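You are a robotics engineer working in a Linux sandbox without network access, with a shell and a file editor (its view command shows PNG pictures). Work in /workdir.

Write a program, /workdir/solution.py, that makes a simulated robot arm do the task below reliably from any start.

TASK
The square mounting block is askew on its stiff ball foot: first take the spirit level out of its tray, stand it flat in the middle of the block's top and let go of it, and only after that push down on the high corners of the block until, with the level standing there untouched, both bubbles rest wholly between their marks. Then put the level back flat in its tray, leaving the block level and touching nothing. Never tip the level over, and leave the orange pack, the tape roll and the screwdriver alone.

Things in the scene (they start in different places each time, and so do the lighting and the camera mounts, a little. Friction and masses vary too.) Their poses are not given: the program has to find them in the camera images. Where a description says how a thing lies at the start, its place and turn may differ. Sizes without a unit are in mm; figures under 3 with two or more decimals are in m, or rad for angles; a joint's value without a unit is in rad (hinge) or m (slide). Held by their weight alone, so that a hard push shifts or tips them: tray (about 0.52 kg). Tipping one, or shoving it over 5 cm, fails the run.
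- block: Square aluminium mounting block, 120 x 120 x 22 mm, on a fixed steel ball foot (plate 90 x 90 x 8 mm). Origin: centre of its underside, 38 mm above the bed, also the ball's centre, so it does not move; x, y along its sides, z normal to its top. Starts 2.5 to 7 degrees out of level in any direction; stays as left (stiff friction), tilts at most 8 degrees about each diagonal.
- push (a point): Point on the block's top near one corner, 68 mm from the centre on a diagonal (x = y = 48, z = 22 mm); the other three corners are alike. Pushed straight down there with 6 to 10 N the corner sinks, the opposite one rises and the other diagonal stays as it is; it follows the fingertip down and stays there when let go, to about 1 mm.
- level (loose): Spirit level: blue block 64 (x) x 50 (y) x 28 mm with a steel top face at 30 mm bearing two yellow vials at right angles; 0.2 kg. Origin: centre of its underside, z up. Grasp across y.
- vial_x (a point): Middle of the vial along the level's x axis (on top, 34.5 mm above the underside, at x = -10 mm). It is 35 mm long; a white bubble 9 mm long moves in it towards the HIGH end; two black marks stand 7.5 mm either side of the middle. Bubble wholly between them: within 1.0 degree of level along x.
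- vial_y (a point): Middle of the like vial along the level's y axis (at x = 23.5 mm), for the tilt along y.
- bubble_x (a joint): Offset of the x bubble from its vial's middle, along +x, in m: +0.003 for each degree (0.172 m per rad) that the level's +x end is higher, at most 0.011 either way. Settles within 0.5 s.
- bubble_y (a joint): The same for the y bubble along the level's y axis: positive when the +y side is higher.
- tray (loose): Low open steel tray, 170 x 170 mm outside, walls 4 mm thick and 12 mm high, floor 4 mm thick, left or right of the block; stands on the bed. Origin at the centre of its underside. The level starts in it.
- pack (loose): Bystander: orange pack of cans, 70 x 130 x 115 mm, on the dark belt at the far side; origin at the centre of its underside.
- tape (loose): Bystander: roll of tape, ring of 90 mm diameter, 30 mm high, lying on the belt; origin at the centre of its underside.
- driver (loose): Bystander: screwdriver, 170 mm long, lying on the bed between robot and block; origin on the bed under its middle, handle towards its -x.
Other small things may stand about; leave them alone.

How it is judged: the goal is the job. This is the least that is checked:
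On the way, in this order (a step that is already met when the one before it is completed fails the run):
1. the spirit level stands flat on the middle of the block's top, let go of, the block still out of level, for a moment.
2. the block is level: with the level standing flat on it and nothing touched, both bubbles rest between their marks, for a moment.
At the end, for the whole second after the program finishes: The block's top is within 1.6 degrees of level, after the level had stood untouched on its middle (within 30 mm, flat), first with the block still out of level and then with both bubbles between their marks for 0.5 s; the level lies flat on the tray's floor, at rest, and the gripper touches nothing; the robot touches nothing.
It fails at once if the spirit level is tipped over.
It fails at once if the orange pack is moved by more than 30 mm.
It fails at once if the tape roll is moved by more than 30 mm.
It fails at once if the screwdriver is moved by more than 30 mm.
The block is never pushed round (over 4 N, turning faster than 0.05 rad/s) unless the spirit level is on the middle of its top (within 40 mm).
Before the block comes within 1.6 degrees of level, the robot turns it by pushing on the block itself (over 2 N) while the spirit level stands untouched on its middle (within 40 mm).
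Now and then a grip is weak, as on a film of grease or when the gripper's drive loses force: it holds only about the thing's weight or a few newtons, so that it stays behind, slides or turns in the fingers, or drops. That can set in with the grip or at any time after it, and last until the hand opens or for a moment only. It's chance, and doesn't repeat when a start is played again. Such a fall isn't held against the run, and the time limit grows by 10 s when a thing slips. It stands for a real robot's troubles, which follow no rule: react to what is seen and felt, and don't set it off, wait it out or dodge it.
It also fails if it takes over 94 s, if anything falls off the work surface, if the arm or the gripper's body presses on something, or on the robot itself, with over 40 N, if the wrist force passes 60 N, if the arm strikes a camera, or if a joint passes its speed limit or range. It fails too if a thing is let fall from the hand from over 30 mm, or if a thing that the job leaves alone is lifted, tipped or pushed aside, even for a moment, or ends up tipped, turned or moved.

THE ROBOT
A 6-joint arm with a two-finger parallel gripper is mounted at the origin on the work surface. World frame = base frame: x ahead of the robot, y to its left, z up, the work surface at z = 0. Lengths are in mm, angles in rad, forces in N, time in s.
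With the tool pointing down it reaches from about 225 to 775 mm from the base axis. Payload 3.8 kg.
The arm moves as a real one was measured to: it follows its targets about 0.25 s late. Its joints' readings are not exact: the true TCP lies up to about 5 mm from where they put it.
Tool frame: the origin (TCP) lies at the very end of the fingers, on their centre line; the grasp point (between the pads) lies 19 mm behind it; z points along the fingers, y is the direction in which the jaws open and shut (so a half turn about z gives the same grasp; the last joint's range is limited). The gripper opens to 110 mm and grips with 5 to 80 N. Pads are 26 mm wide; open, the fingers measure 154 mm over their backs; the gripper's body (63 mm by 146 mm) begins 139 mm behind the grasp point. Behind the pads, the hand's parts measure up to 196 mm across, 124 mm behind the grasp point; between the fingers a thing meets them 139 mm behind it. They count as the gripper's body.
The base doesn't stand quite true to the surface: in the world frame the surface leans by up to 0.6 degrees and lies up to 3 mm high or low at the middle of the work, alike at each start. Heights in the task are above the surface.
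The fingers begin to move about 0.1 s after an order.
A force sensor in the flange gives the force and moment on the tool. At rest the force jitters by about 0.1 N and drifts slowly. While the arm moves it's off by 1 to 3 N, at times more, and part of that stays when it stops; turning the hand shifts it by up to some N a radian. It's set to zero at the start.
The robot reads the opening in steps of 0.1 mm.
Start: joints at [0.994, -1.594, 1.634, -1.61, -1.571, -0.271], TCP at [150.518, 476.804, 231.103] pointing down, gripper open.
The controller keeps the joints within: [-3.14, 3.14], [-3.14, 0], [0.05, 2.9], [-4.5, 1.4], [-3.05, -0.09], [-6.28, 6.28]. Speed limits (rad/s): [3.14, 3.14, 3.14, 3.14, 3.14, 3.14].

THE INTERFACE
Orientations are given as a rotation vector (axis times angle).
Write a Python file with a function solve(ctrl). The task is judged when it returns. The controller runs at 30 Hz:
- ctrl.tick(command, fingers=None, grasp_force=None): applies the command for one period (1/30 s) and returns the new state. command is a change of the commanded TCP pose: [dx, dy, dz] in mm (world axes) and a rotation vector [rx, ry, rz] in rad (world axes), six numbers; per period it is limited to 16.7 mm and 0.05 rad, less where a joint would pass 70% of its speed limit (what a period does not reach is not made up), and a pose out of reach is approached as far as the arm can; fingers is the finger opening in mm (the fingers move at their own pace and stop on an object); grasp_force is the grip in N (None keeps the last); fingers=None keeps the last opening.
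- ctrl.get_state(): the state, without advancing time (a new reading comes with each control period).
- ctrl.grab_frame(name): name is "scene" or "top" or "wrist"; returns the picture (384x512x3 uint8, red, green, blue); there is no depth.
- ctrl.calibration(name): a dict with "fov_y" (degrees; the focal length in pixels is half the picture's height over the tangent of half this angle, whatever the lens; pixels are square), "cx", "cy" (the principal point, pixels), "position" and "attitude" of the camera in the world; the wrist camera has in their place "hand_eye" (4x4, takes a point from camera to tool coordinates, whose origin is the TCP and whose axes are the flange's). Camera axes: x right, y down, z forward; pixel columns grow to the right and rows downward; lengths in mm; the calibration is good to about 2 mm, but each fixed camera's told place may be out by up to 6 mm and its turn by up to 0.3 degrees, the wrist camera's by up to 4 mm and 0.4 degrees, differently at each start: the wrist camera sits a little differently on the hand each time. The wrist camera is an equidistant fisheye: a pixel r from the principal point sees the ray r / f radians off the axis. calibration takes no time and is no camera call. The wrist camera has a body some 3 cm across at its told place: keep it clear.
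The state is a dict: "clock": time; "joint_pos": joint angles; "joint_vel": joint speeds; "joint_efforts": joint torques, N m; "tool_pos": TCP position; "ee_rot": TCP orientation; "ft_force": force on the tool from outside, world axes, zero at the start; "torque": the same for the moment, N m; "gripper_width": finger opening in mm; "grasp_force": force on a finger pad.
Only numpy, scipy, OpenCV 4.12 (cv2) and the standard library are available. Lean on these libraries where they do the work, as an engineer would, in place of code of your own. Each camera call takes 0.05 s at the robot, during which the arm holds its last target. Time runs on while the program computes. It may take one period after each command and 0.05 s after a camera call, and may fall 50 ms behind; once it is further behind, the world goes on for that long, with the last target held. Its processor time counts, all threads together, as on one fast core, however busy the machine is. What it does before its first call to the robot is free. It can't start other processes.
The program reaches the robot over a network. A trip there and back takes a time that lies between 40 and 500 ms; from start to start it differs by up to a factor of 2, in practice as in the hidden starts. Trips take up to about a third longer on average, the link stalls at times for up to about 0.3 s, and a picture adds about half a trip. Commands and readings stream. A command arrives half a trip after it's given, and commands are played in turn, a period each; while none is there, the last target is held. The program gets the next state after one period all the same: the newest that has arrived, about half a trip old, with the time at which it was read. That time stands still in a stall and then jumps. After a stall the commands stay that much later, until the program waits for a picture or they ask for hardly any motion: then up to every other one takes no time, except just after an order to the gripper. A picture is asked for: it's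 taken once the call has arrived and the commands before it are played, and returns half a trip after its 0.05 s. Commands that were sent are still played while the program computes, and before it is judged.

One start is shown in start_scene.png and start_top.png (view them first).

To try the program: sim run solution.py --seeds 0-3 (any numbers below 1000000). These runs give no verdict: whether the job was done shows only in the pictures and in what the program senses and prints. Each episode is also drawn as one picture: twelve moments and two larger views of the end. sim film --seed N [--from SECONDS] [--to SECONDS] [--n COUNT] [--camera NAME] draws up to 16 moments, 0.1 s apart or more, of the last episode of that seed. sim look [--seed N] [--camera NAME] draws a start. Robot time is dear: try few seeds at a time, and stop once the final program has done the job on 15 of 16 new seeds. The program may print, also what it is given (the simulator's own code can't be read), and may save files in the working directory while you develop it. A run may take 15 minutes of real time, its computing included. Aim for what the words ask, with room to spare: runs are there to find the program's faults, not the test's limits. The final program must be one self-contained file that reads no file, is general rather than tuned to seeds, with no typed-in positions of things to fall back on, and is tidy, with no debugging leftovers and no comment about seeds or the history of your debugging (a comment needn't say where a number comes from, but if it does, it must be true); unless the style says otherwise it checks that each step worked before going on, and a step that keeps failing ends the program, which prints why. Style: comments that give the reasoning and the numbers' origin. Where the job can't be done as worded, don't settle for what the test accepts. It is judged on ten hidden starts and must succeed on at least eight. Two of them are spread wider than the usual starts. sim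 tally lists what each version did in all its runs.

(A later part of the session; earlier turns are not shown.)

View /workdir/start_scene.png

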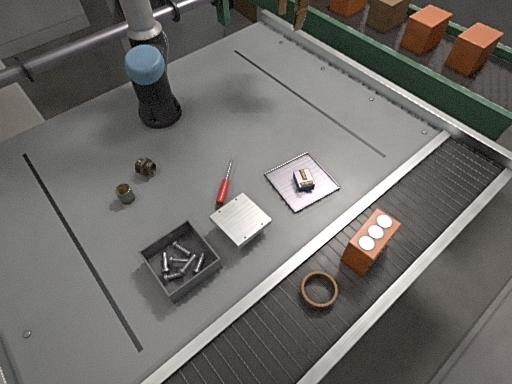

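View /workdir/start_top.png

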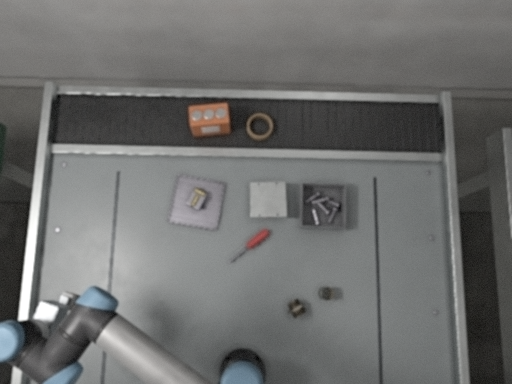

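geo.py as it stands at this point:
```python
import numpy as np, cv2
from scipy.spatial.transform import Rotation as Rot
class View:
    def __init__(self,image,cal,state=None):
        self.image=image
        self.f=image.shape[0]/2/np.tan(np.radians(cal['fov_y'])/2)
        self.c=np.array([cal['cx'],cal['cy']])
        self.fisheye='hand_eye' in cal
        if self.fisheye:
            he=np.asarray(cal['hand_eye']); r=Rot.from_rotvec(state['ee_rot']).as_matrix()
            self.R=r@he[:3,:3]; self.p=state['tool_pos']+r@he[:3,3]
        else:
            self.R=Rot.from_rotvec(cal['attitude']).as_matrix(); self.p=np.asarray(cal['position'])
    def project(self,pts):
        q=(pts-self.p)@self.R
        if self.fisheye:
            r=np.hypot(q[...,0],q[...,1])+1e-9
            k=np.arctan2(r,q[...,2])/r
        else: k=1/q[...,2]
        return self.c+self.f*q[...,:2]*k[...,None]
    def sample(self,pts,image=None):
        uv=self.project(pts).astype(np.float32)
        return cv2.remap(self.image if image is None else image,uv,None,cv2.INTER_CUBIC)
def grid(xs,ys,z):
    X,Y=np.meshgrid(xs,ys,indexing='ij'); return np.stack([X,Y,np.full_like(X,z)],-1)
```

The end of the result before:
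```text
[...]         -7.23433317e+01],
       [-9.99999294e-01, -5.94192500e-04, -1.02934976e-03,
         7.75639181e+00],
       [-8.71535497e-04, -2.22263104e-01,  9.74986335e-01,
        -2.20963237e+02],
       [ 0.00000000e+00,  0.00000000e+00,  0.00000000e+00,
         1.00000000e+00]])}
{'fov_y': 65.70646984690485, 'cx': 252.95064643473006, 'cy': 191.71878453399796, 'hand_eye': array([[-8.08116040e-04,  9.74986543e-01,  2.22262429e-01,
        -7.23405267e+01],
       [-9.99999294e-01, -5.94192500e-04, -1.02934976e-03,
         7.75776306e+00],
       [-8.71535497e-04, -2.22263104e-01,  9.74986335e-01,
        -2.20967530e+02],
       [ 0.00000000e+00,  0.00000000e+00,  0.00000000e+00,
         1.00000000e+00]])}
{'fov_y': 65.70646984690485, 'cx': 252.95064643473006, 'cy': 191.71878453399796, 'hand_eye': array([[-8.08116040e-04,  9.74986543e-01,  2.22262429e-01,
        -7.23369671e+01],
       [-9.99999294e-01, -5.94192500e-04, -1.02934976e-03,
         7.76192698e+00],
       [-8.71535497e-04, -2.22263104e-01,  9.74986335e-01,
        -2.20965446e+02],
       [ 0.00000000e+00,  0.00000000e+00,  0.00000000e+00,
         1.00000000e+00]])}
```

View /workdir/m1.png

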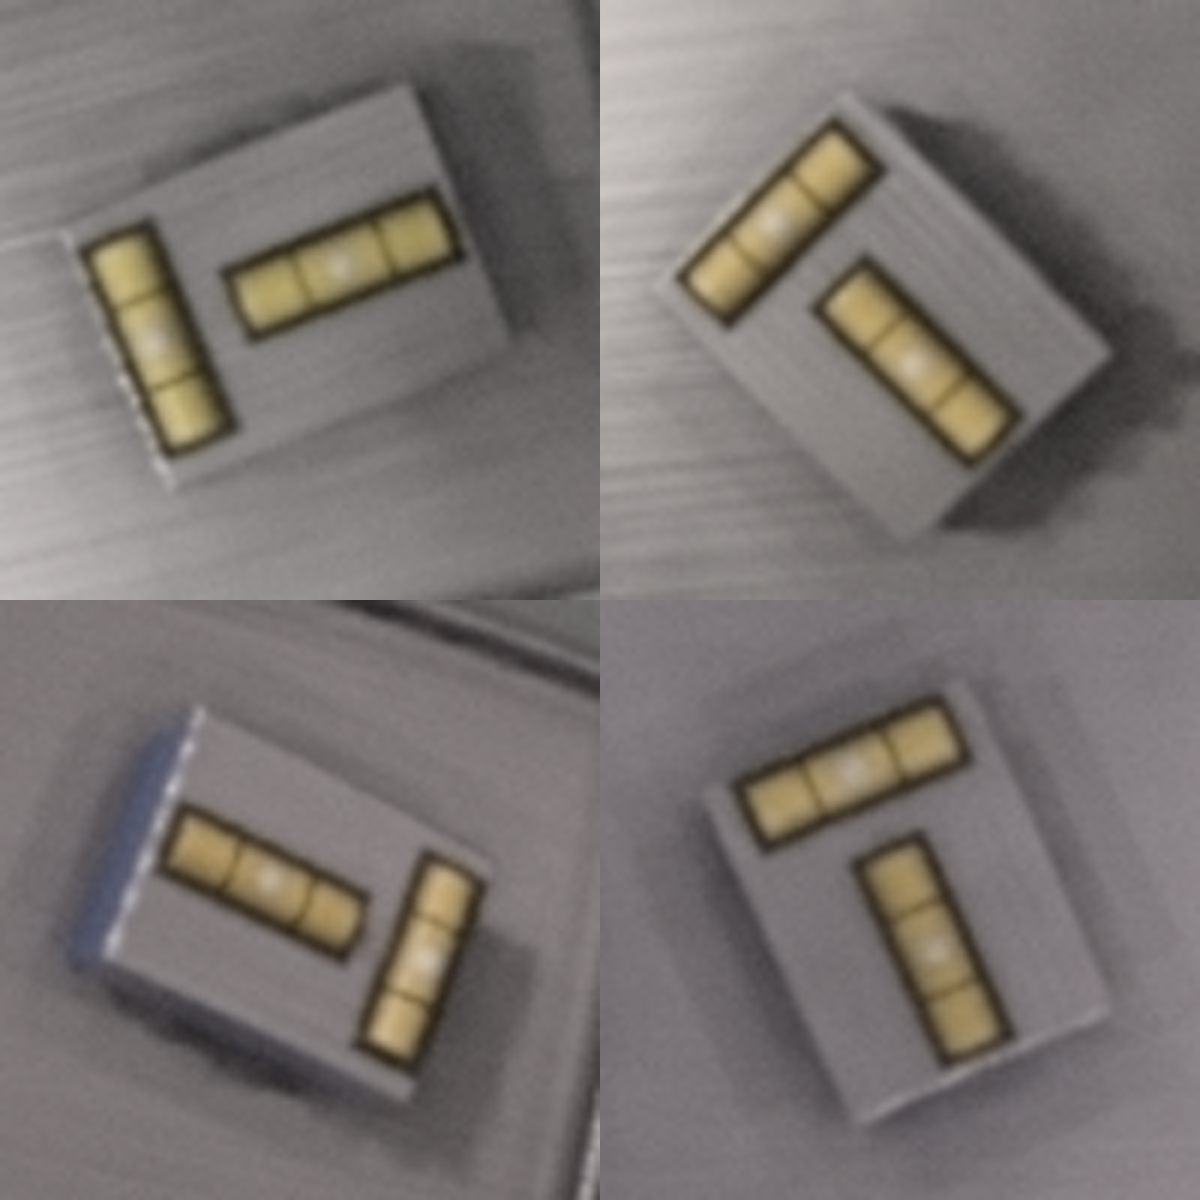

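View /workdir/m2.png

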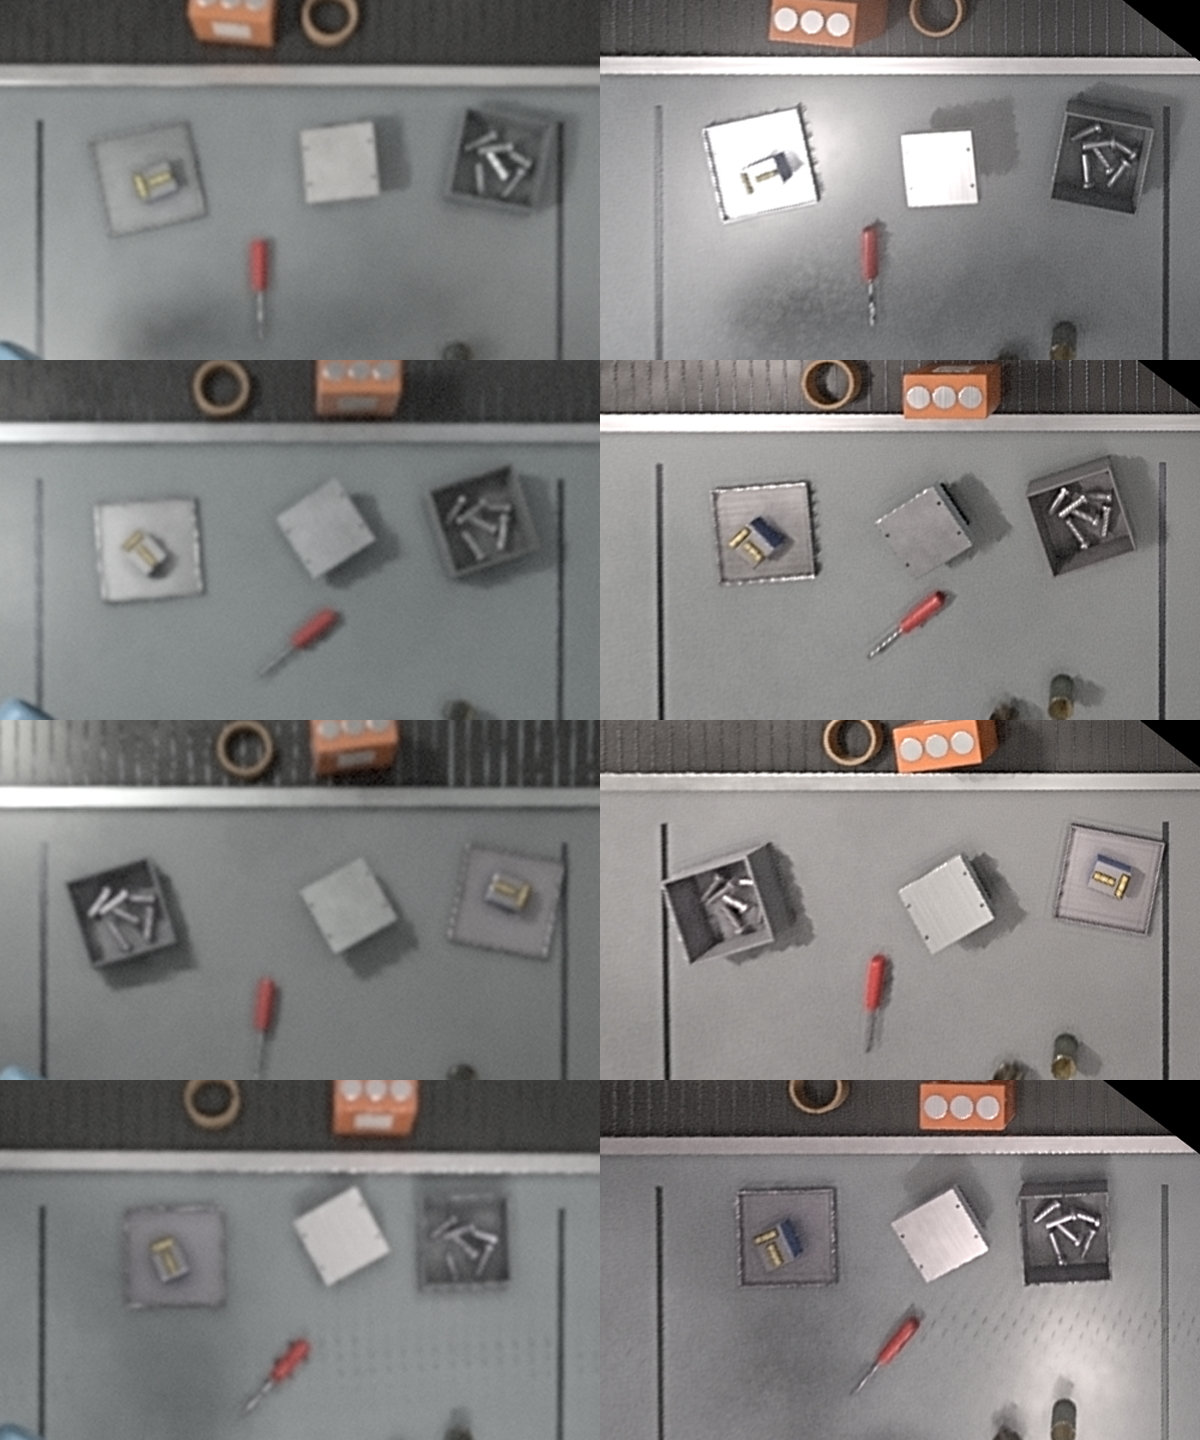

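```bash
cd /workdir; cat > vis.py <<'E'
import numpy as np, cv2
from scipy.optimize import least_squares
from geo import View, grid, Rot
def pose(p,yaw=0.,tilt=(0.,0.)):
    T=np.eye(4); T[:3,:3]=(Rot.from_rotvec([tilt[0],tilt[1],0])*Rot.from_euler('z',yaw)).as_matrix(); T[:3,3]=p; return T
def apply(T,p): return p@T[:3,:3].T+T[:3,3]
def gray(im): return np.log(cv2.cvtColor(im,cv2.COLOR_RGB2GRAY).astype(np.float32)+20)
def find_square(views,centre,half,side,res,plain,n=15,cap=0.02):
    reach=np.hypot(*half)+side*0.6
    best=[]
    xs=np.arange(-half[0]-side*.8,half[0]+side*.8,res); ys=np.arange(-half[1]-side*.8,half[1]+side*.8,res)
    G=grid(xs,ys,0)+centre
    h=side/2/res
    grads=[]
    for v in views:
        g=cv2.GaussianBlur(v.sample(G,gray(v.image)),(0,0),0.8)
        grads.append((cv2.Sobel(g,-1,0,1,scale=1/8/res),cv2.Sobel(g,-1,1,0,scale=1/8/res)))
    k=int(h*1.45)+2
    out=np.zeros((n,)+G.shape[:2],np.float32)
    t=np.linspace(-.9,.9,int(2*h))*h
    for i,a in enumerate(np.arange(n)*np.pi/2/n):
        for q in range(2):
            nx,ny=np.cos(a+q*np.pi/2),np.sin(a+q*np.pi/2)
            K=np.zeros((2*int(h)+3,)*2,np.float32); c=int(h)+1
            np.add.at(K,(np.round(c-ny*t).astype(int),np.round(c+nx*t).astype(int)),1/len(t))
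            e=sum(np.abs(cv2.filter2D(np.tanh((gx*nx+gy*ny)/cap),-1,K)) for gx,gy in grads)/len(grads)
            for s in (-1,1):
                out[i]+=np.sqrt(cv2.warpAffine(e,np.float32([[1,0,-s*h*ny],[0,1,-s*h*nx]]),e.shape[::-1]))/4
    if plain:
        for gx,gy in grads: out-=cv2.blur(np.tanh(np.hypot(gx,gy)/cap),(int(h*1.2),)*2)/len(grads)*0.7
    out[:,np.abs(xs)>half[0]]=-1; out[:,:,np.abs(ys)>half[1]]=-1
    res_=[]
    for _ in range(2):
        i,r,c=np.unravel_index(out.argmax(),out.shape)
        res_.append((round(float(out[i,r,c]),2),G[r,c],i*np.pi/2/n))
        out[:,np.linalg.norm(G-G[r,c],axis=2)<side/3]=-1
    return res_
def outline(view,T,side,reach,n=25):
    t=np.linspace(-.45,.45,n)*side; off=np.arange(-reach,reach+.01,.25)
    pts=[];w=[]
    img=view.image.astype(np.float32)
    for q in range(4):
        R=pose([0,0,0],q*np.pi/2)
        P=apply(T@R,grid(side/2+off,t,0))
        pr=cv2.GaussianBlur(view.sample(P,img),(0,0),sigmaX=.7,sigmaY=2)
        g=np.linalg.norm(np.gradient(pr,axis=0),axis=2)
        j=g[1:-1].argmax(0)+1; c=np.arange(n)
        d=.5*(g[j-1,c]-g[j+1,c])/np.minimum(g[j-1,c]-2*g[j,c]+g[j+1,c],-1e-6)
        pts.append(apply(T@R,np.c_[side/2+off[j]+.25*np.clip(d,-1,1),t,0*t]))
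    return np.array(pts)
def fit_block(views,c,yaw,free=True):
    x=np.r_[c,yaw,0,0]
    mk=lambda x: pose(x[:3],x[3],x[4:6])
    for reach in (10,4,2):
        rays=[outline(v,mk(x),120,reach)-v.p for v in views]
        def f(x):
            Ti=np.linalg.inv(mk(x)); o=[]
            for v,r in zip(views,rays):
                p=apply(Ti,v.p); d=r@Ti[:3,:3].T
                q=p-d*(p[2]/d[...,2:])
                o+= [q[0,:,0]-60,q[1,:,1]-60,-q[2,:,0]-60,-q[3,:,1]-60]
            return np.concatenate(o)
        s=least_squares(f,x,loss='cauchy',f_scale=reach/8,x_scale=[1,1,1,.01,.01,.01]); x=s.x
    return x,s.fun
if __name__=='__main__':
  import pickle,time,mont
  np.set_printoptions(precision=2,suppress=True,linewidth=200)
  for i in range(4):
    d=pickle.load(open(f'd/a{i}.pk','rb'))
    V=[View(d[n],d['cal'][n]) for n in ('top','scene')]
    t=time.time(); r=find_square(V,np.array([520,0,60.]),(220,380),120,3.,True); print(r,time.time()-t)
    W=[View(im,d['cal']['wrist'],s) for im,s in d['w']]
    for ws in ([W[1]],[W[2]],W[1:]):
        t=time.time();x,f=fit_block(ws,r[0][1],r[0][2]); print(x[:3],np.degrees(x[3:]),np.median(abs(f)),(abs(f)<.5).mean(),time.time()-t)
E
python3 vis.py
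```

```text
[(0.86, array([573., -65.,  60.]), np.float64(0.10471975511965977)), (0.44, array([ 438., -377.,   60.]), np.float64(0.0))] 0.2110764980316162
[575.07 -65.56  59.07] [ 6.25 -7.8  -2.11] 0.10761217908229881 1.0 0.018419742584228516
[572.22 -65.11  63.07] [ 6.52 -5.53 -1.48] 0.07198604231231087 0.97 0.013832569122314453
[572.42 -64.99  62.81] [ 6.25 -5.38 -1.91] 0.22022597133395294 0.645 0.02394247055053711
[(0.7, array([567., -41.,  60.]), np.float64(0.5235987755982988)), (0.45, array([ 438., -380.,   60.]), np.float64(0.0))] 0.22357988357543945
[559.8  -42.01  58.53] [33.17 -4.03 -4.7 ] 0.13406470124925463 0.98 0.022939205169677734
[559.28 -41.01  60.02] [33.31 -2.76 -4.74] 0.08617280409936257 0.96 0.014690876007080078
[559.31 -41.43  60.68] [33.36 -3.04 -4.69] 0.14278776265508597 0.83 0.020731210708618164
[(0.86, array([543., -77.,  60.]), np.float64(0.5235987755982988)), (0.48, array([651., 343.,  60.]), np.float64(0.10471975511965977))] 0.21807360649108887
[542.63 -74.19  60.94] [29.78  1.    2.9 ] 0.07663412115181245 1.0 0.014428138732910156
[541.12 -73.06  62.49] [29.89  0.28  1.5 ] 0.09749369644809036 1.0 0.014274120330810547
[541.34 -73.08  62.71] [29.98  0.04  1.71] 0.1768279889791451 0.695 0.02370905876159668
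[(0.9, array([591., -68.,  60.]), np.float64(0.5235987755982988)), (0.43, array([642., 331.,  60.]), np.float64(0.0))] 0.24083900451660156
[598.72 -65.29  56.42] [29.79  0.34 -4.66] 0.08879781081678928 0.98 0.016604185104370117
[595.77 -64.7   58.75] [29.89 -0.23 -5.05] 0.06276992929072733 1.0 0.014453649520874023
[595.81 -64.83  58.98] [29.87 -0.32 -5.03] 0.1513015565515552 0.635 0.023146390914916992
```

```bash
cd /workdir; cat > lv.py <<'E'
from vis import *
def yellow(im):
    f=im.astype(np.float32); r,g,b=f[...,0],f[...,1],f[...,2]
    return np.clip((np.minimum(r,g)-b-np.abs(r-g))/(g+30),0,.3)
def tee(res,yaw,half=36):
    a=np.arange(-half,half+.01,res); G=apply(pose([0,0,0],-yaw),grid(a,a,0)); x,y=G[...,0],G[...,1]
    s=lambda v:np.clip(v/res+.5,0,1)
    return (s(17.5-abs(x+10))*s(4.5-abs(y))+s(17.5-abs(y))*s(4.5-abs(x-23.5))).astype(np.float32)
def find_level(view,centre,half,res,n=36):
    G=grid(np.arange(-half[0]-36,half[0]+36,res),np.arange(-half[1]-36,half[1]+36,res),0)+centre
    Y=view.sample(G,yellow(view.image)); Y=Y+np.random.default_rng(0).normal(0,.01,Y.shape).astype(np.float32)
    best=(-1,)
    for a in np.arange(n)*2*np.pi/n:
        K=tee(res,a); m=cv2.matchTemplate(Y,K,cv2.TM_CCOEFF_NORMED); _,s,_,(c,r)=cv2.minMaxLoc(m)
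        if s>best[0]: best=(s,G[r+len(K)//2,c+len(K)//2],a)
    return best
if __name__=='__main__':
  import pickle,time,mont
  np.set_printoptions(precision=2,suppress=True,linewidth=200); o=[]
  for i in range(4):
    d=pickle.load(open(f'd/a{i}.pk','rb'))
    V=[View(d[n],d['cal'][n]) for n in ('top','scene')]
    for v in V[::-1]: t=time.time(); r=find_level(v,np.array([520,0,37.]),(220,480),3.,24); print(r,time.time()-t)
    W=[View(im,d['cal']['wrist'],s) for im,s in d['w']]
    w=W[2 if i==2 else 0]
    t=time.time(); r=find_level(w,r[1],(20,20),.5,120); print(r,time.time()-t)
    p=w.sample(apply(pose(r[1],r[2]),grid(np.arange(-40,40,.125),np.arange(-30,30,.125),0)))
    p=p.copy(); p[::40,::4]=(255,0,0); p[::4,::40]=(255,0,0); o.append(p[...,::-1])
  mont.mont(o,'m1.png',4,1)
E
python3 lv.py
```

View /workdir/m1.png

```text
(0.7140365839004517, array([543., 252.,  37.]), np.float64(1.832595714594046)) 0.0324094295501709
(0.623957097530365, array([555., 246.,  37.]), np.float64(1.832595714594046)) 0.02638983726501465
(0.8211507797241211, array([545., 248.,  37.]), np.float64(1.9373154697137058)) 0.25623106956481934
(0.6903530955314636, array([528., 264.,  37.]), np.float64(0.7853981633974483)) 0.025438308715820312
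(0.6956320405006409, array([537., 267.,  37.]), np.float64(0.7853981633974483)) 0.023320674896240234
(0.826781153678894, array([524., 265.,  37.]), np.float64(0.7853981633974482)) 0.23669934272766113
(0.7514124512672424, array([ 573., -348.,   37.]), np.float64(4.4505895925855405)) 0.026515722274780273
(0.6838682293891907, array([ 570., -357.,   37.]), np.float64(4.4505895925855405)) 0.0203402042388916
(0.8393117189407349, array([ 572.5, -349. ,   37. ]), np.float64(4.345869837465881)) 0.23579168319702148
(0.7132189869880676, array([558., 228.,  37.]), np.float64(0.5235987755982988)) 0.025219202041625977
(0.6721042990684509, array([561., 225.,  37.]), np.float64(0.5235987755982988)) 0.021784067153930664
(0.8757357597351074, array([564. , 229.5,  37. ]), np.float64(0.41887902047863906)) 0.23323702812194824
```

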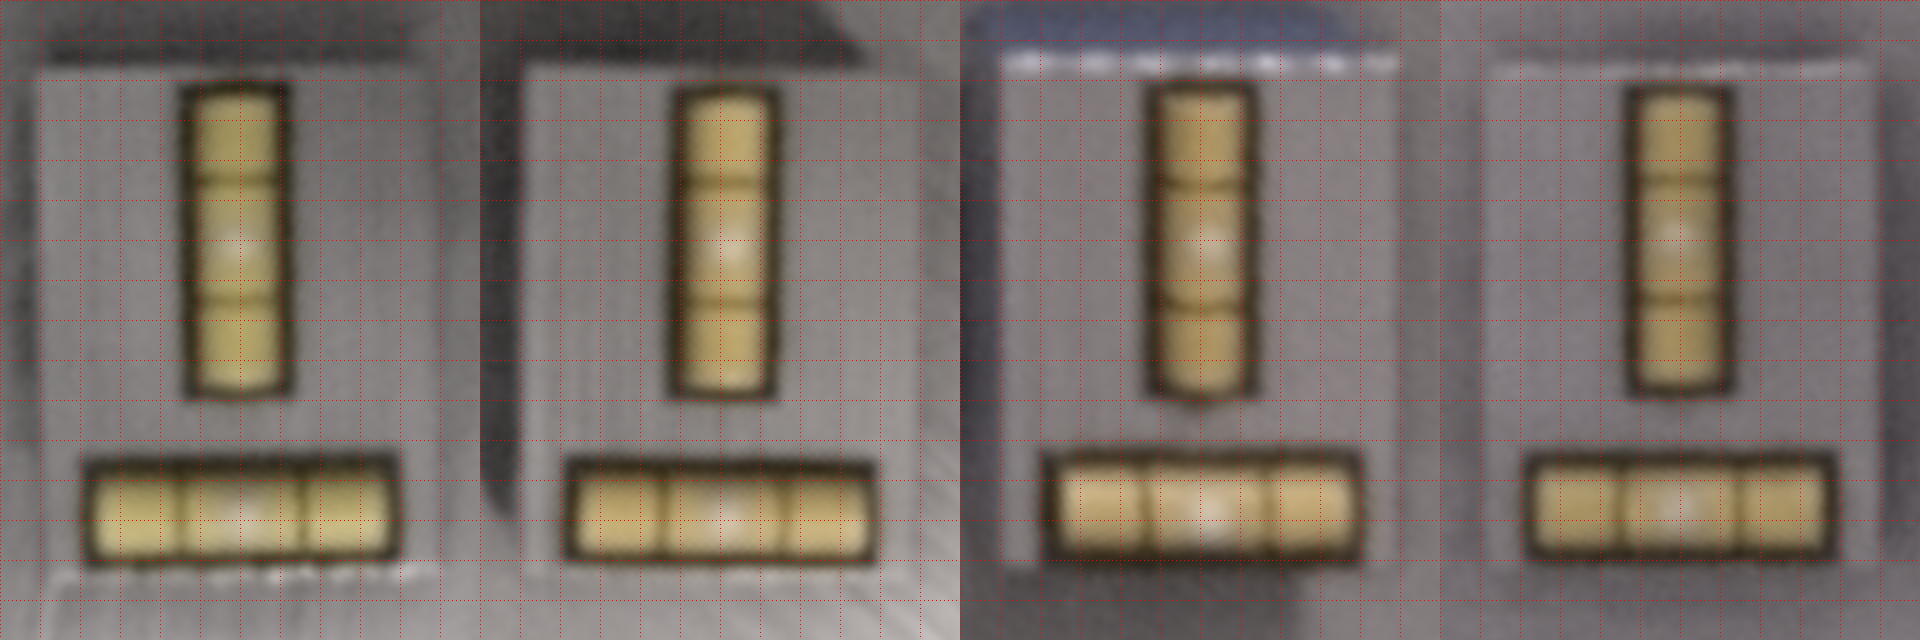

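```bash
cd /workdir; cat > solution.py <<'E'
"""Level a block on a ball foot with a spirit level. Units: mm, rad, N, s."""
import cv2
import numpy as np
from scipy.ndimage import map_coordinates
from scipy.optimize import least_squares
from scipy.spatial.transform import Rotation
from scipy.special import ndtr

RATE = 30
BLOCK_SIDE = 120.0
BLOCK_TOP = 60.0
TRAY_SIDE = 170.0
TRAY_FLOOR = 4.0
TRAY_RIM = 12.0
LEVEL_WIDTH = 50.0
VIAL_Z = 33.0
VIALS = ((np.array([-10.0, 0.0]), 0), (np.array([23.5, 0.0]), 1))
BUBBLE_GAIN = 172.0
UP = np.array([0.0, 0.0, 1.0])
DOWN = np.diag([-1.0, 1.0, -1.0, 1.0])
OPEN = 80.0
GRIP = 30.0


class Failure(Exception):
    pass


class Slip(Exception):
    pass


def pose(p, yaw=0.0, tilt=(0.0, 0.0)):
    T = np.eye(4)
    T[:3, :3] = (Rotation.from_rotvec([*tilt, 0]) * Rotation.from_euler("z", yaw)).as_matrix()
    T[:3, 3] = p
    return T


def apply(T, points):
    return points @ T[:3, :3].T + T[:3, 3]


def shifted(T, offset):
    return pose(offset) @ T


def heading(T):
    return np.arctan2(T[1, 0], T[0, 0])


def nearest(angle, to, period):
    return angle + period * np.round((to - angle) / period)


def grid(xs, ys, z=0.0):
    X, Y = np.meshgrid(xs, ys, indexing="ij")
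    return np.stack([X, Y, np.full(X.shape, z)], -1)


def span(half, step):
    n = int(np.ceil(half / step))
    return np.arange(-n, n + 1) * float(step)


def tool_pose(state):
    T = pose(state["tool_pos"])
    T[:3, :3] = Rotation.from_rotvec(state["ee_rot"]).as_matrix()
    return T


class View:
    def __init__(self, image, cal, state):
        self.image = image.astype(np.float32)
        self.f = image.shape[0] / 2 / np.tan(np.radians(cal["fov_y"]) / 2)
        self.c = np.array([cal["cx"], cal["cy"]])
        self.tool = tool_pose(state)
        self.fisheye = "hand_eye" in cal
        if self.fisheye:
            T = self.tool @ cal["hand_eye"]
            self.R, self.p = T[:3, :3], T[:3, 3]
        else:
            self.R = Rotation.from_rotvec(cal["attitude"]).as_matrix()
            self.p = np.asarray(cal["position"])

    def project(self, points):
        q = (points - self.p) @ self.R
        if self.fisheye:
            r = np.hypot(q[..., 0], q[..., 1]) + 1e-9
            k = np.arctan2(r, q[..., 2]) / r
        else:
            k = 1 / q[..., 2]
        return self.c + self.f * q[..., :2] * k[..., None]

    def sample(self, points):
        return cv2.remap(self.image, self.project(points).astype(np.float32), None,
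                         cv2.INTER_CUBIC, borderMode=cv2.BORDER_REPLICATE).clip(0, 255)


def find_square(views, centre, half, side, step, plain):
    xs, ys = (span(h + 0.75 * side, step) for h in half)
    G = grid(xs, ys) + centre
    grads = []
    for view in views:
        g = cv2.GaussianBlur(np.log(view.sample(G).mean(2) + 20), (0, 0), 0.8)
        grads.append([cv2.Sobel(g, -1, *d, scale=1 / (8 * step * 0.02)) for d in ((0, 1), (1, 0))])
    h = side / 2 / step
    c = int(h) + 1
    t = np.linspace(-0.9, 0.9, 2 * c) * h
    yaws = np.radians(np.arange(0, 90, 5))
    score = np.zeros((len(yaws),) + G.shape[:2], np.float32)
    for i, yaw in enumerate(yaws):
        for a in (yaw, yaw + np.pi / 2):
            nx, ny = float(np.cos(a)), float(np.sin(a))
            line = np.zeros((2 * c + 1, 2 * c + 1), np.float32)
            np.add.at(line, (np.rint(c - ny * t).astype(int), np.rint(c + nx * t).astype(int)), 1 / len(t))
            edge = np.sqrt(np.mean([np.abs(cv2.filter2D(np.tanh(gx * nx + gy * ny), -1, line))
                                    for gx, gy in grads], 0))
            if not plain:
                edge = cv2.dilate(edge, np.ones((3, 3)))
            for s in (-h, h):
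                score[i] += cv2.warpAffine(edge, np.float32([[1, 0, s * ny], [0, 1, s * nx]]), edge.shape[::-1]) / 4
    if plain:
        texture = np.mean([np.tanh(np.hypot(gx, gy)) for gx, gy in grads], 0)
        score -= 0.7 * cv2.blur(texture, (int(1.2 * h),) * 2)
    score[:, np.abs(xs) > half[0]] = score[:, :, np.abs(ys) > half[1]] = -1
    i, r, c = np.unravel_index(score.argmax(), score.shape)
    return pose(G[r, c], yaws[i]), float(score[i, r, c])


def fit_block(views, guess):
    along = np.linspace(-0.45, 0.45, 25) * BLOCK_SIDE
    sides = [pose([0, 0, 0], k * np.pi / 2) for k in range(4)]
    x = np.r_[guess[:3, 3], heading(guess), 0, 0]

    def block(x):
        return pose(x[:3], x[3], x[4:])

    def misfit(x, edges):
        out = []
        for eye, side, points in edges:
            back = np.linalg.inv(block(x) @ side)
            e, p = apply(back, eye), apply(back, points)
            out.append(e[0] + (p[:, 0] - e[0]) * e[2] / (e[2] - p[:, 2]) - BLOCK_SIDE / 2)
        return np.concatenate(out)

    for reach in (12, 6, 3, 2):
        across = BLOCK_SIDE / 2 + span(reach, 0.2)
        edges = []
        for view in views:
            for side in sides:
                strip = apply(block(x) @ side, grid(across, along))
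                smooth = cv2.GaussianBlur(view.sample(strip), (0, 0), sigmaX=0.7, sigmaY=2.5)
                best = np.linalg.norm(np.gradient(smooth, axis=0), axis=2).argmax(0)
                edges.append((view.p, side, strip[best, np.arange(len(along))]))
        fit = least_squares(misfit, x, args=(edges,), loss="cauchy", f_scale=reach / 6,
                            x_scale=[1, 1, 1, 0.01, 0.01, 0.01], max_nfev=12)
        x = fit.x
    return block(x), float(np.mean(np.abs(fit.fun) < 0.8))


def vial_mask(points, half_length, half_width, blur):
    mask = 0
    for middle, axis in VIALS:
        d = np.abs(points[..., :2] - middle)
        mask = mask + ndtr((half_length - d[..., axis]) / blur) * ndtr((half_width - d[..., 1 - axis]) / blur)
    return mask


def yellowness(rgb):
    r, g, b = np.moveaxis(rgb, -1, 0)
    return np.clip((np.minimum(r, g) - b - np.abs(r - g)) / (g + 30), 0, 0.3)


def find_level(view, centre, half, step, yaws=np.radians(np.arange(0, 360, 10))):
    G = grid(*(span(h + 36, step) for h in half), VIAL_Z) + centre
    yellow = yellowness(view.sample(G))
    yellow[::2, ::2] += 0.02
    patch = grid(span(36, step), span(36, step))
    k = len(patch) // 2
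    best = (None, -1.0)
    for yaw in yaws:
        template = vial_mask(apply(pose([0, 0, 0], -yaw), patch), 17.5, 4.5, step / 2).astype(np.float32)
        _, score, _, (c, r) = cv2.minMaxLoc(cv2.matchTemplate(yellow, template, cv2.TM_CCOEFF_NORMED))
        if score > best[1]:
            best = (pose(G[r + k, c + k] - VIAL_Z * UP, yaw), score)
    return best


def fit_level(view, guess, free=(0, 1, 2, 5)):
    points = grid(np.arange(-31, 31.5, 0.8), span(22, 0.8)).reshape(-1, 3)
    points = points[vial_mask(points, 22, 9, 0.1) > 0.5]
    top = guess @ pose(VIAL_Z * UP)
    free = list(free)

    def moved(x):
        d = np.zeros(6)
        d[free] = x
        return top @ pose(d[:3], d[5] / 30, d[3:5] / 30)

    x = np.zeros(len(free))
    for blur in (2.0, 0.0):
        sigma = np.hypot(0.7, 0.8 * blur)
        basis = np.c_[np.ones(len(points)), points[:, :2], vial_mask(points, 19.5, 6.5, sigma),
                      vial_mask(points, 17.5, 4.5, sigma)]
        Q = np.linalg.qr(basis)[0]
        image = view.image[..., :2].mean(2)
        if blur:
            image = cv2.GaussianBlur(image, (0, 0), blur)

        def misfit(x):
            seen = map_coordinates(image, view.project(apply(moved(x), points)).T[::-1], order=1, output=float)
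            seen = (seen - seen.mean()) / (seen.std() + 1e-6)
            return seen - Q @ (Q.T @ seen)

        fit = least_squares(misfit, x, max_nfev=12, ftol=1e-4)
        x = fit.x
    return moved(x) @ pose(-VIAL_Z * UP), float(1 - np.mean(fit.fun ** 2))


def read_bubbles(view, level):
    s = span(16, 0.1)
    offsets = span(11.5, 0.05)
    angles, quality = [], []
    for middle, axis in VIALS:
        strip = grid(s, span(1.5, 0.5), 34.5)
        T = level @ pose([*middle, 0], axis * np.pi / 2)
        r, g, b = view.sample(apply(T, strip)).mean(1).T
        white = b / (0.5 * (r + g) + 1)
        white = white - white.mean()
        shapes = np.exp(-0.5 * ((s - offsets[:, None]) / 2.6) ** 2)
        shapes -= shapes.mean(1, keepdims=True)
        match = shapes @ white / np.linalg.norm(shapes, axis=1) / (np.linalg.norm(white) + 1e-9)
        angles.append(offsets[match.argmax()] / BUBBLE_GAIN)
        quality.append(match.max())
    return np.array(angles), np.array(quality)


class Arm:
    def __init__(self, ctrl):
        self.ctrl = ctrl
        self.state = ctrl.get_state()
        self.target = tool_pose(self.state)
        self.holding = False

    @property
    def yaw(self):
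        return heading(self.target @ DOWN)

    def tick(self, command=np.zeros(6), **gripper):
        self.state = self.ctrl.tick(command, **gripper)
        self.target[:3, 3] += command[:3]
        self.target[:3, :3] = Rotation.from_rotvec(command[3:]).as_matrix() @ self.target[:3, :3]

    def wait(self, seconds):
        for _ in range(round(seconds * RATE)):
            self.tick()

    def fingers(self, opening):
        self.tick(fingers=opening, grasp_force=GRIP)

    def between(self, a, b):
        return np.r_[b[:3, 3] - a[:3, 3], Rotation.from_matrix(b[:3, :3] @ a[:3, :3].T).as_rotvec()]

    def move(self, goal, speed=300.0):
        d = self.between(self.target, goal)
        length, turn = np.linalg.norm(d[:3]), np.linalg.norm(d[3:])
        n = int(RATE * max(length / speed, turn / 1.4) + 0.999)
        if n:
            profile = np.convolve(np.ones(n), np.ones(min(n + 2, 8)))
            for share in profile / profile.sum():
                self.tick(d * share)

    def settle(self, tolerance=0.3):
        for _ in range(45):
            d = self.between(tool_pose(self.state), self.target)
            if np.linalg.norm(d[:3]) + 200 * np.linalg.norm(d[3:]) < tolerance:
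                return
            self.tick()

    def look(self, name="wrist"):
        self.settle()
        image = self.ctrl.grab_frame(name)
        self.state = self.ctrl.get_state()
        return View(image, self.ctrl.calibration(name), self.state)

    def force(self, n=4):
        readings = []
        for _ in range(n):
            self.tick()
            readings.append(self.state["ft_force"][2])
        return np.mean(readings)

    def touch(self, direction, travel, speed, threshold):
        self.settle()
        zero = self.force()
        for _ in range(int(travel / speed * RATE)):
            self.tick(np.r_[direction * speed / RATE, 0, 0, 0])
            if self.state["ft_force"][2] - zero > threshold:
                back = (self.state["tool_pos"] - self.target[:3, 3]) @ direction
                self.tick(np.r_[direction * back, 0, 0, 0])
                return True
        return False


def hand(p, yaw):
    return pose(p, yaw) @ DOWN


def above(p, yaw, height, back=70.0):
    return hand(apply(pose(p, yaw), np.array([-back, 0, height])), yaw)


def show(name, T, q=0):
    print(name, np.round(T[:3, 3], 1), "yaw %.1f" % np.degrees(heading(T)), "n", np.round(np.degrees(T[:2, 2]), 2), np.round(q, 2))


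def solve(ctrl):
    arm = Arm(ctrl)
    fixed = [arm.look("top"), arm.look("scene")]
    block, q = find_square(fixed, np.array([500, 0, BLOCK_TOP]), (250, 380), BLOCK_SIDE, 3.5, True)
    show("block0", block, q)
    level, q = max((find_level(v, np.array([500, 0, TRAY_FLOOR]), (275, 500), 3.0) for v in fixed), key=lambda f: f[1])
    show("level0", level, q)
    side = np.sign(level[1, 3] - block[1, 3])
    views = []
    for dy in (-70, 70):
        arm.move(above(block[:3, 3] + [0, side * dy, 0], 0, 50, 60), 380)
        views.append(arm.look())
    block, q = fit_block(views, block)
    show("block", block, q)
    yaw = nearest(heading(level), 0, np.pi)
    arm.fingers(OPEN)
    arm.move(above(level[:3, 3], yaw, 110))
    view = arm.look()
    level, q = find_level(view, level[:3, 3], (30, 30), 1.5)
    show("level1", level, q)
    level, q = fit_level(view, level)
    show("level", level, q)
    tray, q = find_square([view], np.r_[level[:2, 3], TRAY_RIM], (55, 55), TRAY_SIDE - 4, 2.0, False)
    show("tray", tray, q)

    def carry(level, goal):
        yaw = nearest(heading(level), arm.yaw, np.pi)
        arm.move(hand(level[:3, 3] + 50 * UP, yaw))
        view = arm.look()
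        level, q = fit_level(view, level)
        show("level", level, q)
        print(np.degrees(read_bubbles(view, level)[0]))
        yaw = nearest(heading(level), arm.yaw, np.pi)
        arm.move(hand(level[:3, 3] + 40 * UP, yaw))
        arm.move(hand(level[:3, 3] + 7 * UP, yaw), 80)
        arm.settle()
        arm.fingers(30)
        arm.wait(0.7)
        print("width", arm.state["gripper_width"], arm.state["grasp_force"])
        held = np.linalg.inv(arm.target) @ level
        show("held0", held)
        arm.move(shifted(arm.target, (92 - arm.target[2, 3]) * UP), 150)
        view = arm.look()
        l, q = fit_level(view, view.tool @ held, range(6))
        show("held6", np.linalg.inv(view.tool) @ l, q)
        l, q = fit_level(view, view.tool @ held)
        print(np.degrees(read_bubbles(view, l)[0]))
        held = np.linalg.inv(view.tool) @ l
        show("held4", held, q)
        turn = nearest(heading(goal), heading(l), np.pi / 2) - heading(goal)
        goal = goal @ pose([0, 0, 0], turn)
        tool = goal @ np.linalg.inv(held)
        arm.move(shifted(tool, (92 - tool[2, 3]) * UP), 200)
        arm.move(shifted(tool, 8 * goal[:3, 2]), 120)
        arm.look()
        print(arm.touch(-goal[:3, 2], 16, 5, 4.0), arm.state["clock"], arm.state["tool_pos"] - tool[:3, 3])
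        arm.wait(0.6)
        arm.fingers(OPEN)
        arm.wait(0.4)
        arm.move(shifted(arm.target, 50 * goal[:3, 2]), 150)
        return goal

    level = carry(level, block @ pose([0, 0, 0], np.pi / 4))

    def read():
        view = arm.look()
        l, q = fit_level(view, level)
        a, qq = read_bubbles(view, l)
        show("  l", l, q)
        print("  t %.1f z %.2f F %.1f" % (arm.state["clock"], arm.state["tool_pos"][2], arm.state["ft_force"][2]), np.degrees(a).round(2), qq.round(2))
        return a

    centre = block[:3, 3]
    arm.move(above(centre, arm.yaw, 50, 64))
    arm.fingers(0)
    a = read()
    print("vision", np.degrees(-level[2, :2] * -1))
    for axis in np.argsort(-abs(a)):
        s = np.sign(a[axis])
        d = s * level[:3, axis]
        yaw = np.arctan2(-d[1], -d[0])
        arm.move(above(centre, yaw, 50, 64))
        a = read()
        arm.move(above(centre, yaw, 8 + 77 * d[2], 64), 100)
        print(arm.touch(-UP, 20, 4, 3), arm.state["clock"])
        for _ in range(7):
            arm.wait(0.4)
            a = read()
            if s * a[axis] < 0.004:
                break
            arm.move(shifted(arm.target, -60 * s * a[axis] * UP), 10)
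        arm.wait(1)
        read()
        arm.move(above(centre, yaw, 50, 64))
        a = read()
    arm.fingers(OPEN)
    level, q = fit_level(arm.look(), pose(centre, heading(level)))
    carry(level, shifted(tray, (TRAY_FLOOR - TRAY_RIM) * UP))
    arm.look()
E
cat > harness.py <<'E'

import pickle as _pk, glob as _gl, traceback as _tb
_solve=solve
class _Rec:
    def __init__(s,c): s.c=c; s.log=[]; s.ims=[]
    def tick(s,cmd,**k):
        st=s.c.tick(cmd,**k); s.log.append((np.array(cmd),k,st)); return st
    def get_state(s): return s.c.get_state()
    def calibration(s,n): return s.c.calibration(n)
    def grab_frame(s,n):
        im=s.c.grab_frame(n); s.ims.append((n,im,s.c.calibration(n),s.c.get_state())); return im
def solve(ctrl):
    r=_Rec(ctrl)
    try: _solve(r)
    except Exception: print(_tb.format_exc())
    finally:
        f='d/r%03d.pk'%len(_gl.glob('d/r*.pk')); _pk.dump((r.log,r.ims),open(f,'wb')); print('saved',f)
E
cat > run.sh <<'E'
cd /workdir; cat solution.py harness.py > dev.py; for s in "$@"; do sim run dev.py --seeds $s; done
E
python3 - <<'E'
import pickle,time
from solution import *
for i in range(4):
    d=pickle.load(open(f'd/a{i}.pk','rb')); st=d['w'][0][1]
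    V=[View(d[n],d['cal'][n],st) for n in ('top','scene')]
    W=[View(im,d['cal']['wrist'],s) for im,s in d['w']]
    t=time.time();b,q=find_square(V, np.array([500, 0, BLOCK_TOP]), (250, 380), BLOCK_SIDE, 3.5, True); show('b',b,q)
    b,q=fit_block(W[1:],b); show('b',b,q); print(time.time()-t)
    l,q=max((find_level(v, np.array([500, 0, TRAY_FLOOR]), (275, 500), 3.0) for v in V), key=lambda f: f[1]);show('l',l,q)
    w=W[2 if i==2 else 0]
    l,q=find_level(w,l[:3,3],(30,30),1.5);show('l',l,q)
    l,q=fit_level(w,l);show('l',l,q);print(time.time()-t); show('l6',*fit_level(w,l,range(6))); print(read_bubbles(w,l))
    show('tray',*find_square([w], np.r_[l[:2, 3], TRAY_RIM], (55, 55), TRAY_SIDE - 4, 2.0, False))
E
```

```text
b [573.5 -66.5  60. ] yaw 5.0 n [0. 0.] 0.86
b [572.5 -65.   62.8] yaw 6.3 n [-1.98  5.32] 0.78
0.2979166507720947
l [542. 252.   4.] yaw 110.0 n [0. 0.] 0.77
l [545.  247.5   4. ] yaw 110.0 n [0. 0.] 0.86
l [545.  248.1  11.2] yaw 111.8 n [0. 0.] 0.81
0.42380237579345703
l6 [547.7 244.8  14.7] yaw 111.6 n [-4.97  5.91] 0.82
(array([0.00116279, 0.00087209]), array([0.93701128, 0.93000749]))
tray [565.  262.1  12. ] yaw 15.0 n [0. 0.] 0.94
b [566.5 -42.   60. ] yaw 35.0 n [0. 0.] 0.71
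b [559.3 -41.5  60.7] yaw 33.4 n [-4.68  3.01] 0.86
0.28150224685668945
l [527. 267.   4.] yaw 50.0 n [0. 0.] 0.75
l [524.  265.5   4. ] yaw 40.0 n [0. 0.] 0.86
l [524.2 265.3   9.1] yaw 44.0 n [0. 0.] 0.79
0.40552496910095215
l6 [520.6 262.3  13.2] yaw 44.8 n [7.1 5. ] 0.8
(array([0.00116279, 0.00145349]), array([0.92876403, 0.93171946]))
tray [528.2 251.3  12. ] yaw 5.0 n [0. 0.] 0.97
b [542. -77.  60.] yaw 30.0 n [0. 0.] 0.85
b [541.4 -73.1  62.6] yaw 30.0 n [ 1.73 -0.1 ] 0.79
0.3001587390899658
l [ 572. -348.    4.] yaw -110.0 n [0. 0.] 0.84
l [ 572.  -349.5    4. ] yaw -110.0 n [0. 0.] 0.88
l [ 573.1 -349.5    3. ] yaw -111.0 n [0. 0.] 0.78
0.42568445205688477
l6 [ 573.5 -349.1    3.7] yaw -110.8 n [-0.84 -0.15] 0.78
(array([0.00203488, 0.0005814 ]), array([0.94891484, 0.94328569]))
tray [ 557.1 -347.5   12. ] yaw 80.0 n [0. 0.] 1.0
b [591.  -66.5  60. ] yaw 30.0 n [0. 0.] 0.9
b [595.9 -64.8  58.9] yaw 30.0 n [-5.   0.3] 0.63
0.29314661026000977
l [557. 228.   4.] yaw 30.0 n [0. 0.] 0.77
l [564.5 229.5   4. ] yaw 20.0 n [0. 0.] 0.89
l [563.9 229.4   5. ] yaw 24.1 n [0. 0.] 0.86
0.41135168075561523
l6 [567.5 230.5   4.7] yaw 24.4 n [-6.53 -2.15] 0.86
(array([0.0002907, 0.       ]), array([0.93515929, 0.95087131]))
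tray [563.9 229.4  12. ] yaw 0.0 n [0. 0.] 0.92
```

```bash
cd /workdir; python3 - <<'E'
s=open('solution.py').read()
s=s.replace("def fit_level(view, guess, free=(0, 1, 2, 5))","def fit_level(view, guess, free=(0, 1, 5))")
s=s.replace("shifted(tool, 8 * goal[:3, 2])","shifted(tool, 11 * goal[:3, 2])").replace("-goal[:3, 2], 16, 5, 4.0","-goal[:3, 2], 22, 5, 4.0")
s=s.replace("return moved(x) @ pose(-VIAL_Z * UP)","return moved(x) @ pose(-VIAL_Z * UP)")
open('solution.py','w').write(s)
E
bash run.sh 0
```

```text
seed 0: ran (70.78 s, 0.78 s of it while the program computed)
  peaks (forces smoothed over 0.04 s; joint_speed as a share of its limit): {'wrist_N': 57.17, 'joint_speed': 0.53}
  printed:
    block0 [573.5 -66.5  60. ] yaw 5.0 n [0. 0.] 0.86
    level0 [542. 252.   4.] yaw 110.0 n [0. 0.] 0.77
    block [573.6 -65.6  62.1] yaw 6.3 n [-1.27  5.1 ] 0.74
    level1 [546.5 252.    4. ] yaw 110.0 n [0. 0.] 0.86
    level [545.9 253.1   4. ] yaw 112.0 n [0. 0.] 0.79
    tray [565.9 263.1  12. ] yaw 15.0 n [0. 0.] 0.94
    level [545.1 252.5   4. ] yaw 112.1 n [0. 0.] 0.62
    [0.08327875 0.0333115 ]
    width 48.124 29.99283316283254
    held0 [ 0. -0.  7.] yaw -0.0 n [0. 0.] 0
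    held6 [-2.5 -2.   1.8] yaw -0.4 n [-0.2  -0.92] 0.57
    [0.18321325 0.18321325]
    held4 [-0.4 -2.8  7. ] yaw -0.5 n [ 0. -0.] 0.49
    True 22.4083 [ 0.10261348 -0.21564798 -2.46448436]
      l [574.9 -64.6  62.1] yaw 141.5 n [-1.27  5.1 ] 0.8
      t 25.4 z 112.12 F -0.3 [-3.68  3.66] [0.89 0.93]
    vision [-4.17805966  3.17968737]
      l [573.9 -67.6  62.3] yaw 142.4 n [-1.27  5.1 ] 0.27
      t 29.0 z 112.11 F 0.1 [3.83 3.83] [0.68 0.42]
    True 32.6917
      l [574.1 -67.6  62.3] yaw 142.6 n [-1.27  5.1 ] 0.3
      t 34.8 z 68.94 F 3.1 [3.83 3.83] [0.68 0.34]
      l [574.1 -67.6  62.3] yaw 142.5 n [-1.27  5.1 ] 0.3
      t 37.4 z 68.94 F 3.3 [3.83 3.83] [0.69 0.36]
      l [573.9 -67.6  62.3] yaw 142.3 n [-1.27  5.1 ] 0.26
      t 38.6 z 112.05 F -0.4 [3.83 3.83] [0.67 0.42]
      l [573.6 -65.8  62.1] yaw 141.6 n [-1.27  5.1 ] 0.2
      t 41.0 z 112.12 F 0.1 [ 3.83 -2.96] [0.3  0.49]
    True 44.65
      l [573.2 -65.4  62.1] yaw 141.2 n [-1.27  5.1 ] 0.2
      t 45.2 z 66.77 F 2.4 [ 3.83 -2.47] [0.48 0.56]
      l [573.2 -65.3  62.1] yaw 141.3 n [-1.27  5.1 ] 0.2
      t 46.5 z 66.81 F 2.1 [ 3.83 -2.66] [0.48 0.59]
      l [573.6 -65.8  62.1] yaw 141.5 n [-1.27  5.1 ] 0.2
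      t 47.7 z 112.05 F -0.2 [ 3.83 -2.78] [0.3  0.37]
    level [571.3 -62.3  62.1] yaw 147.1 n [0. 0.] 0.53
    [-3.76419947  2.78151023]
    width 29.998 0.0
    held0 [ 0. -0.  7.] yaw -0.0 n [-0. -0.] 0
    held6 [-20.   25.7 -24.7] yaw 30.9 n [ 29.36 -41.4 ] 0.67
    [-1.54898474  2.21521473]
    held4 [ 5.7 -2.1  7. ] yaw 25.2 n [-0. -0.] 0.43
    True 66.1083 [-129.47037965 -247.99626915   -5.81324835]
    saved d/r000.pk
seed 0 drawn, picture: /workdir/pics/film_6_0.png
1 run
```

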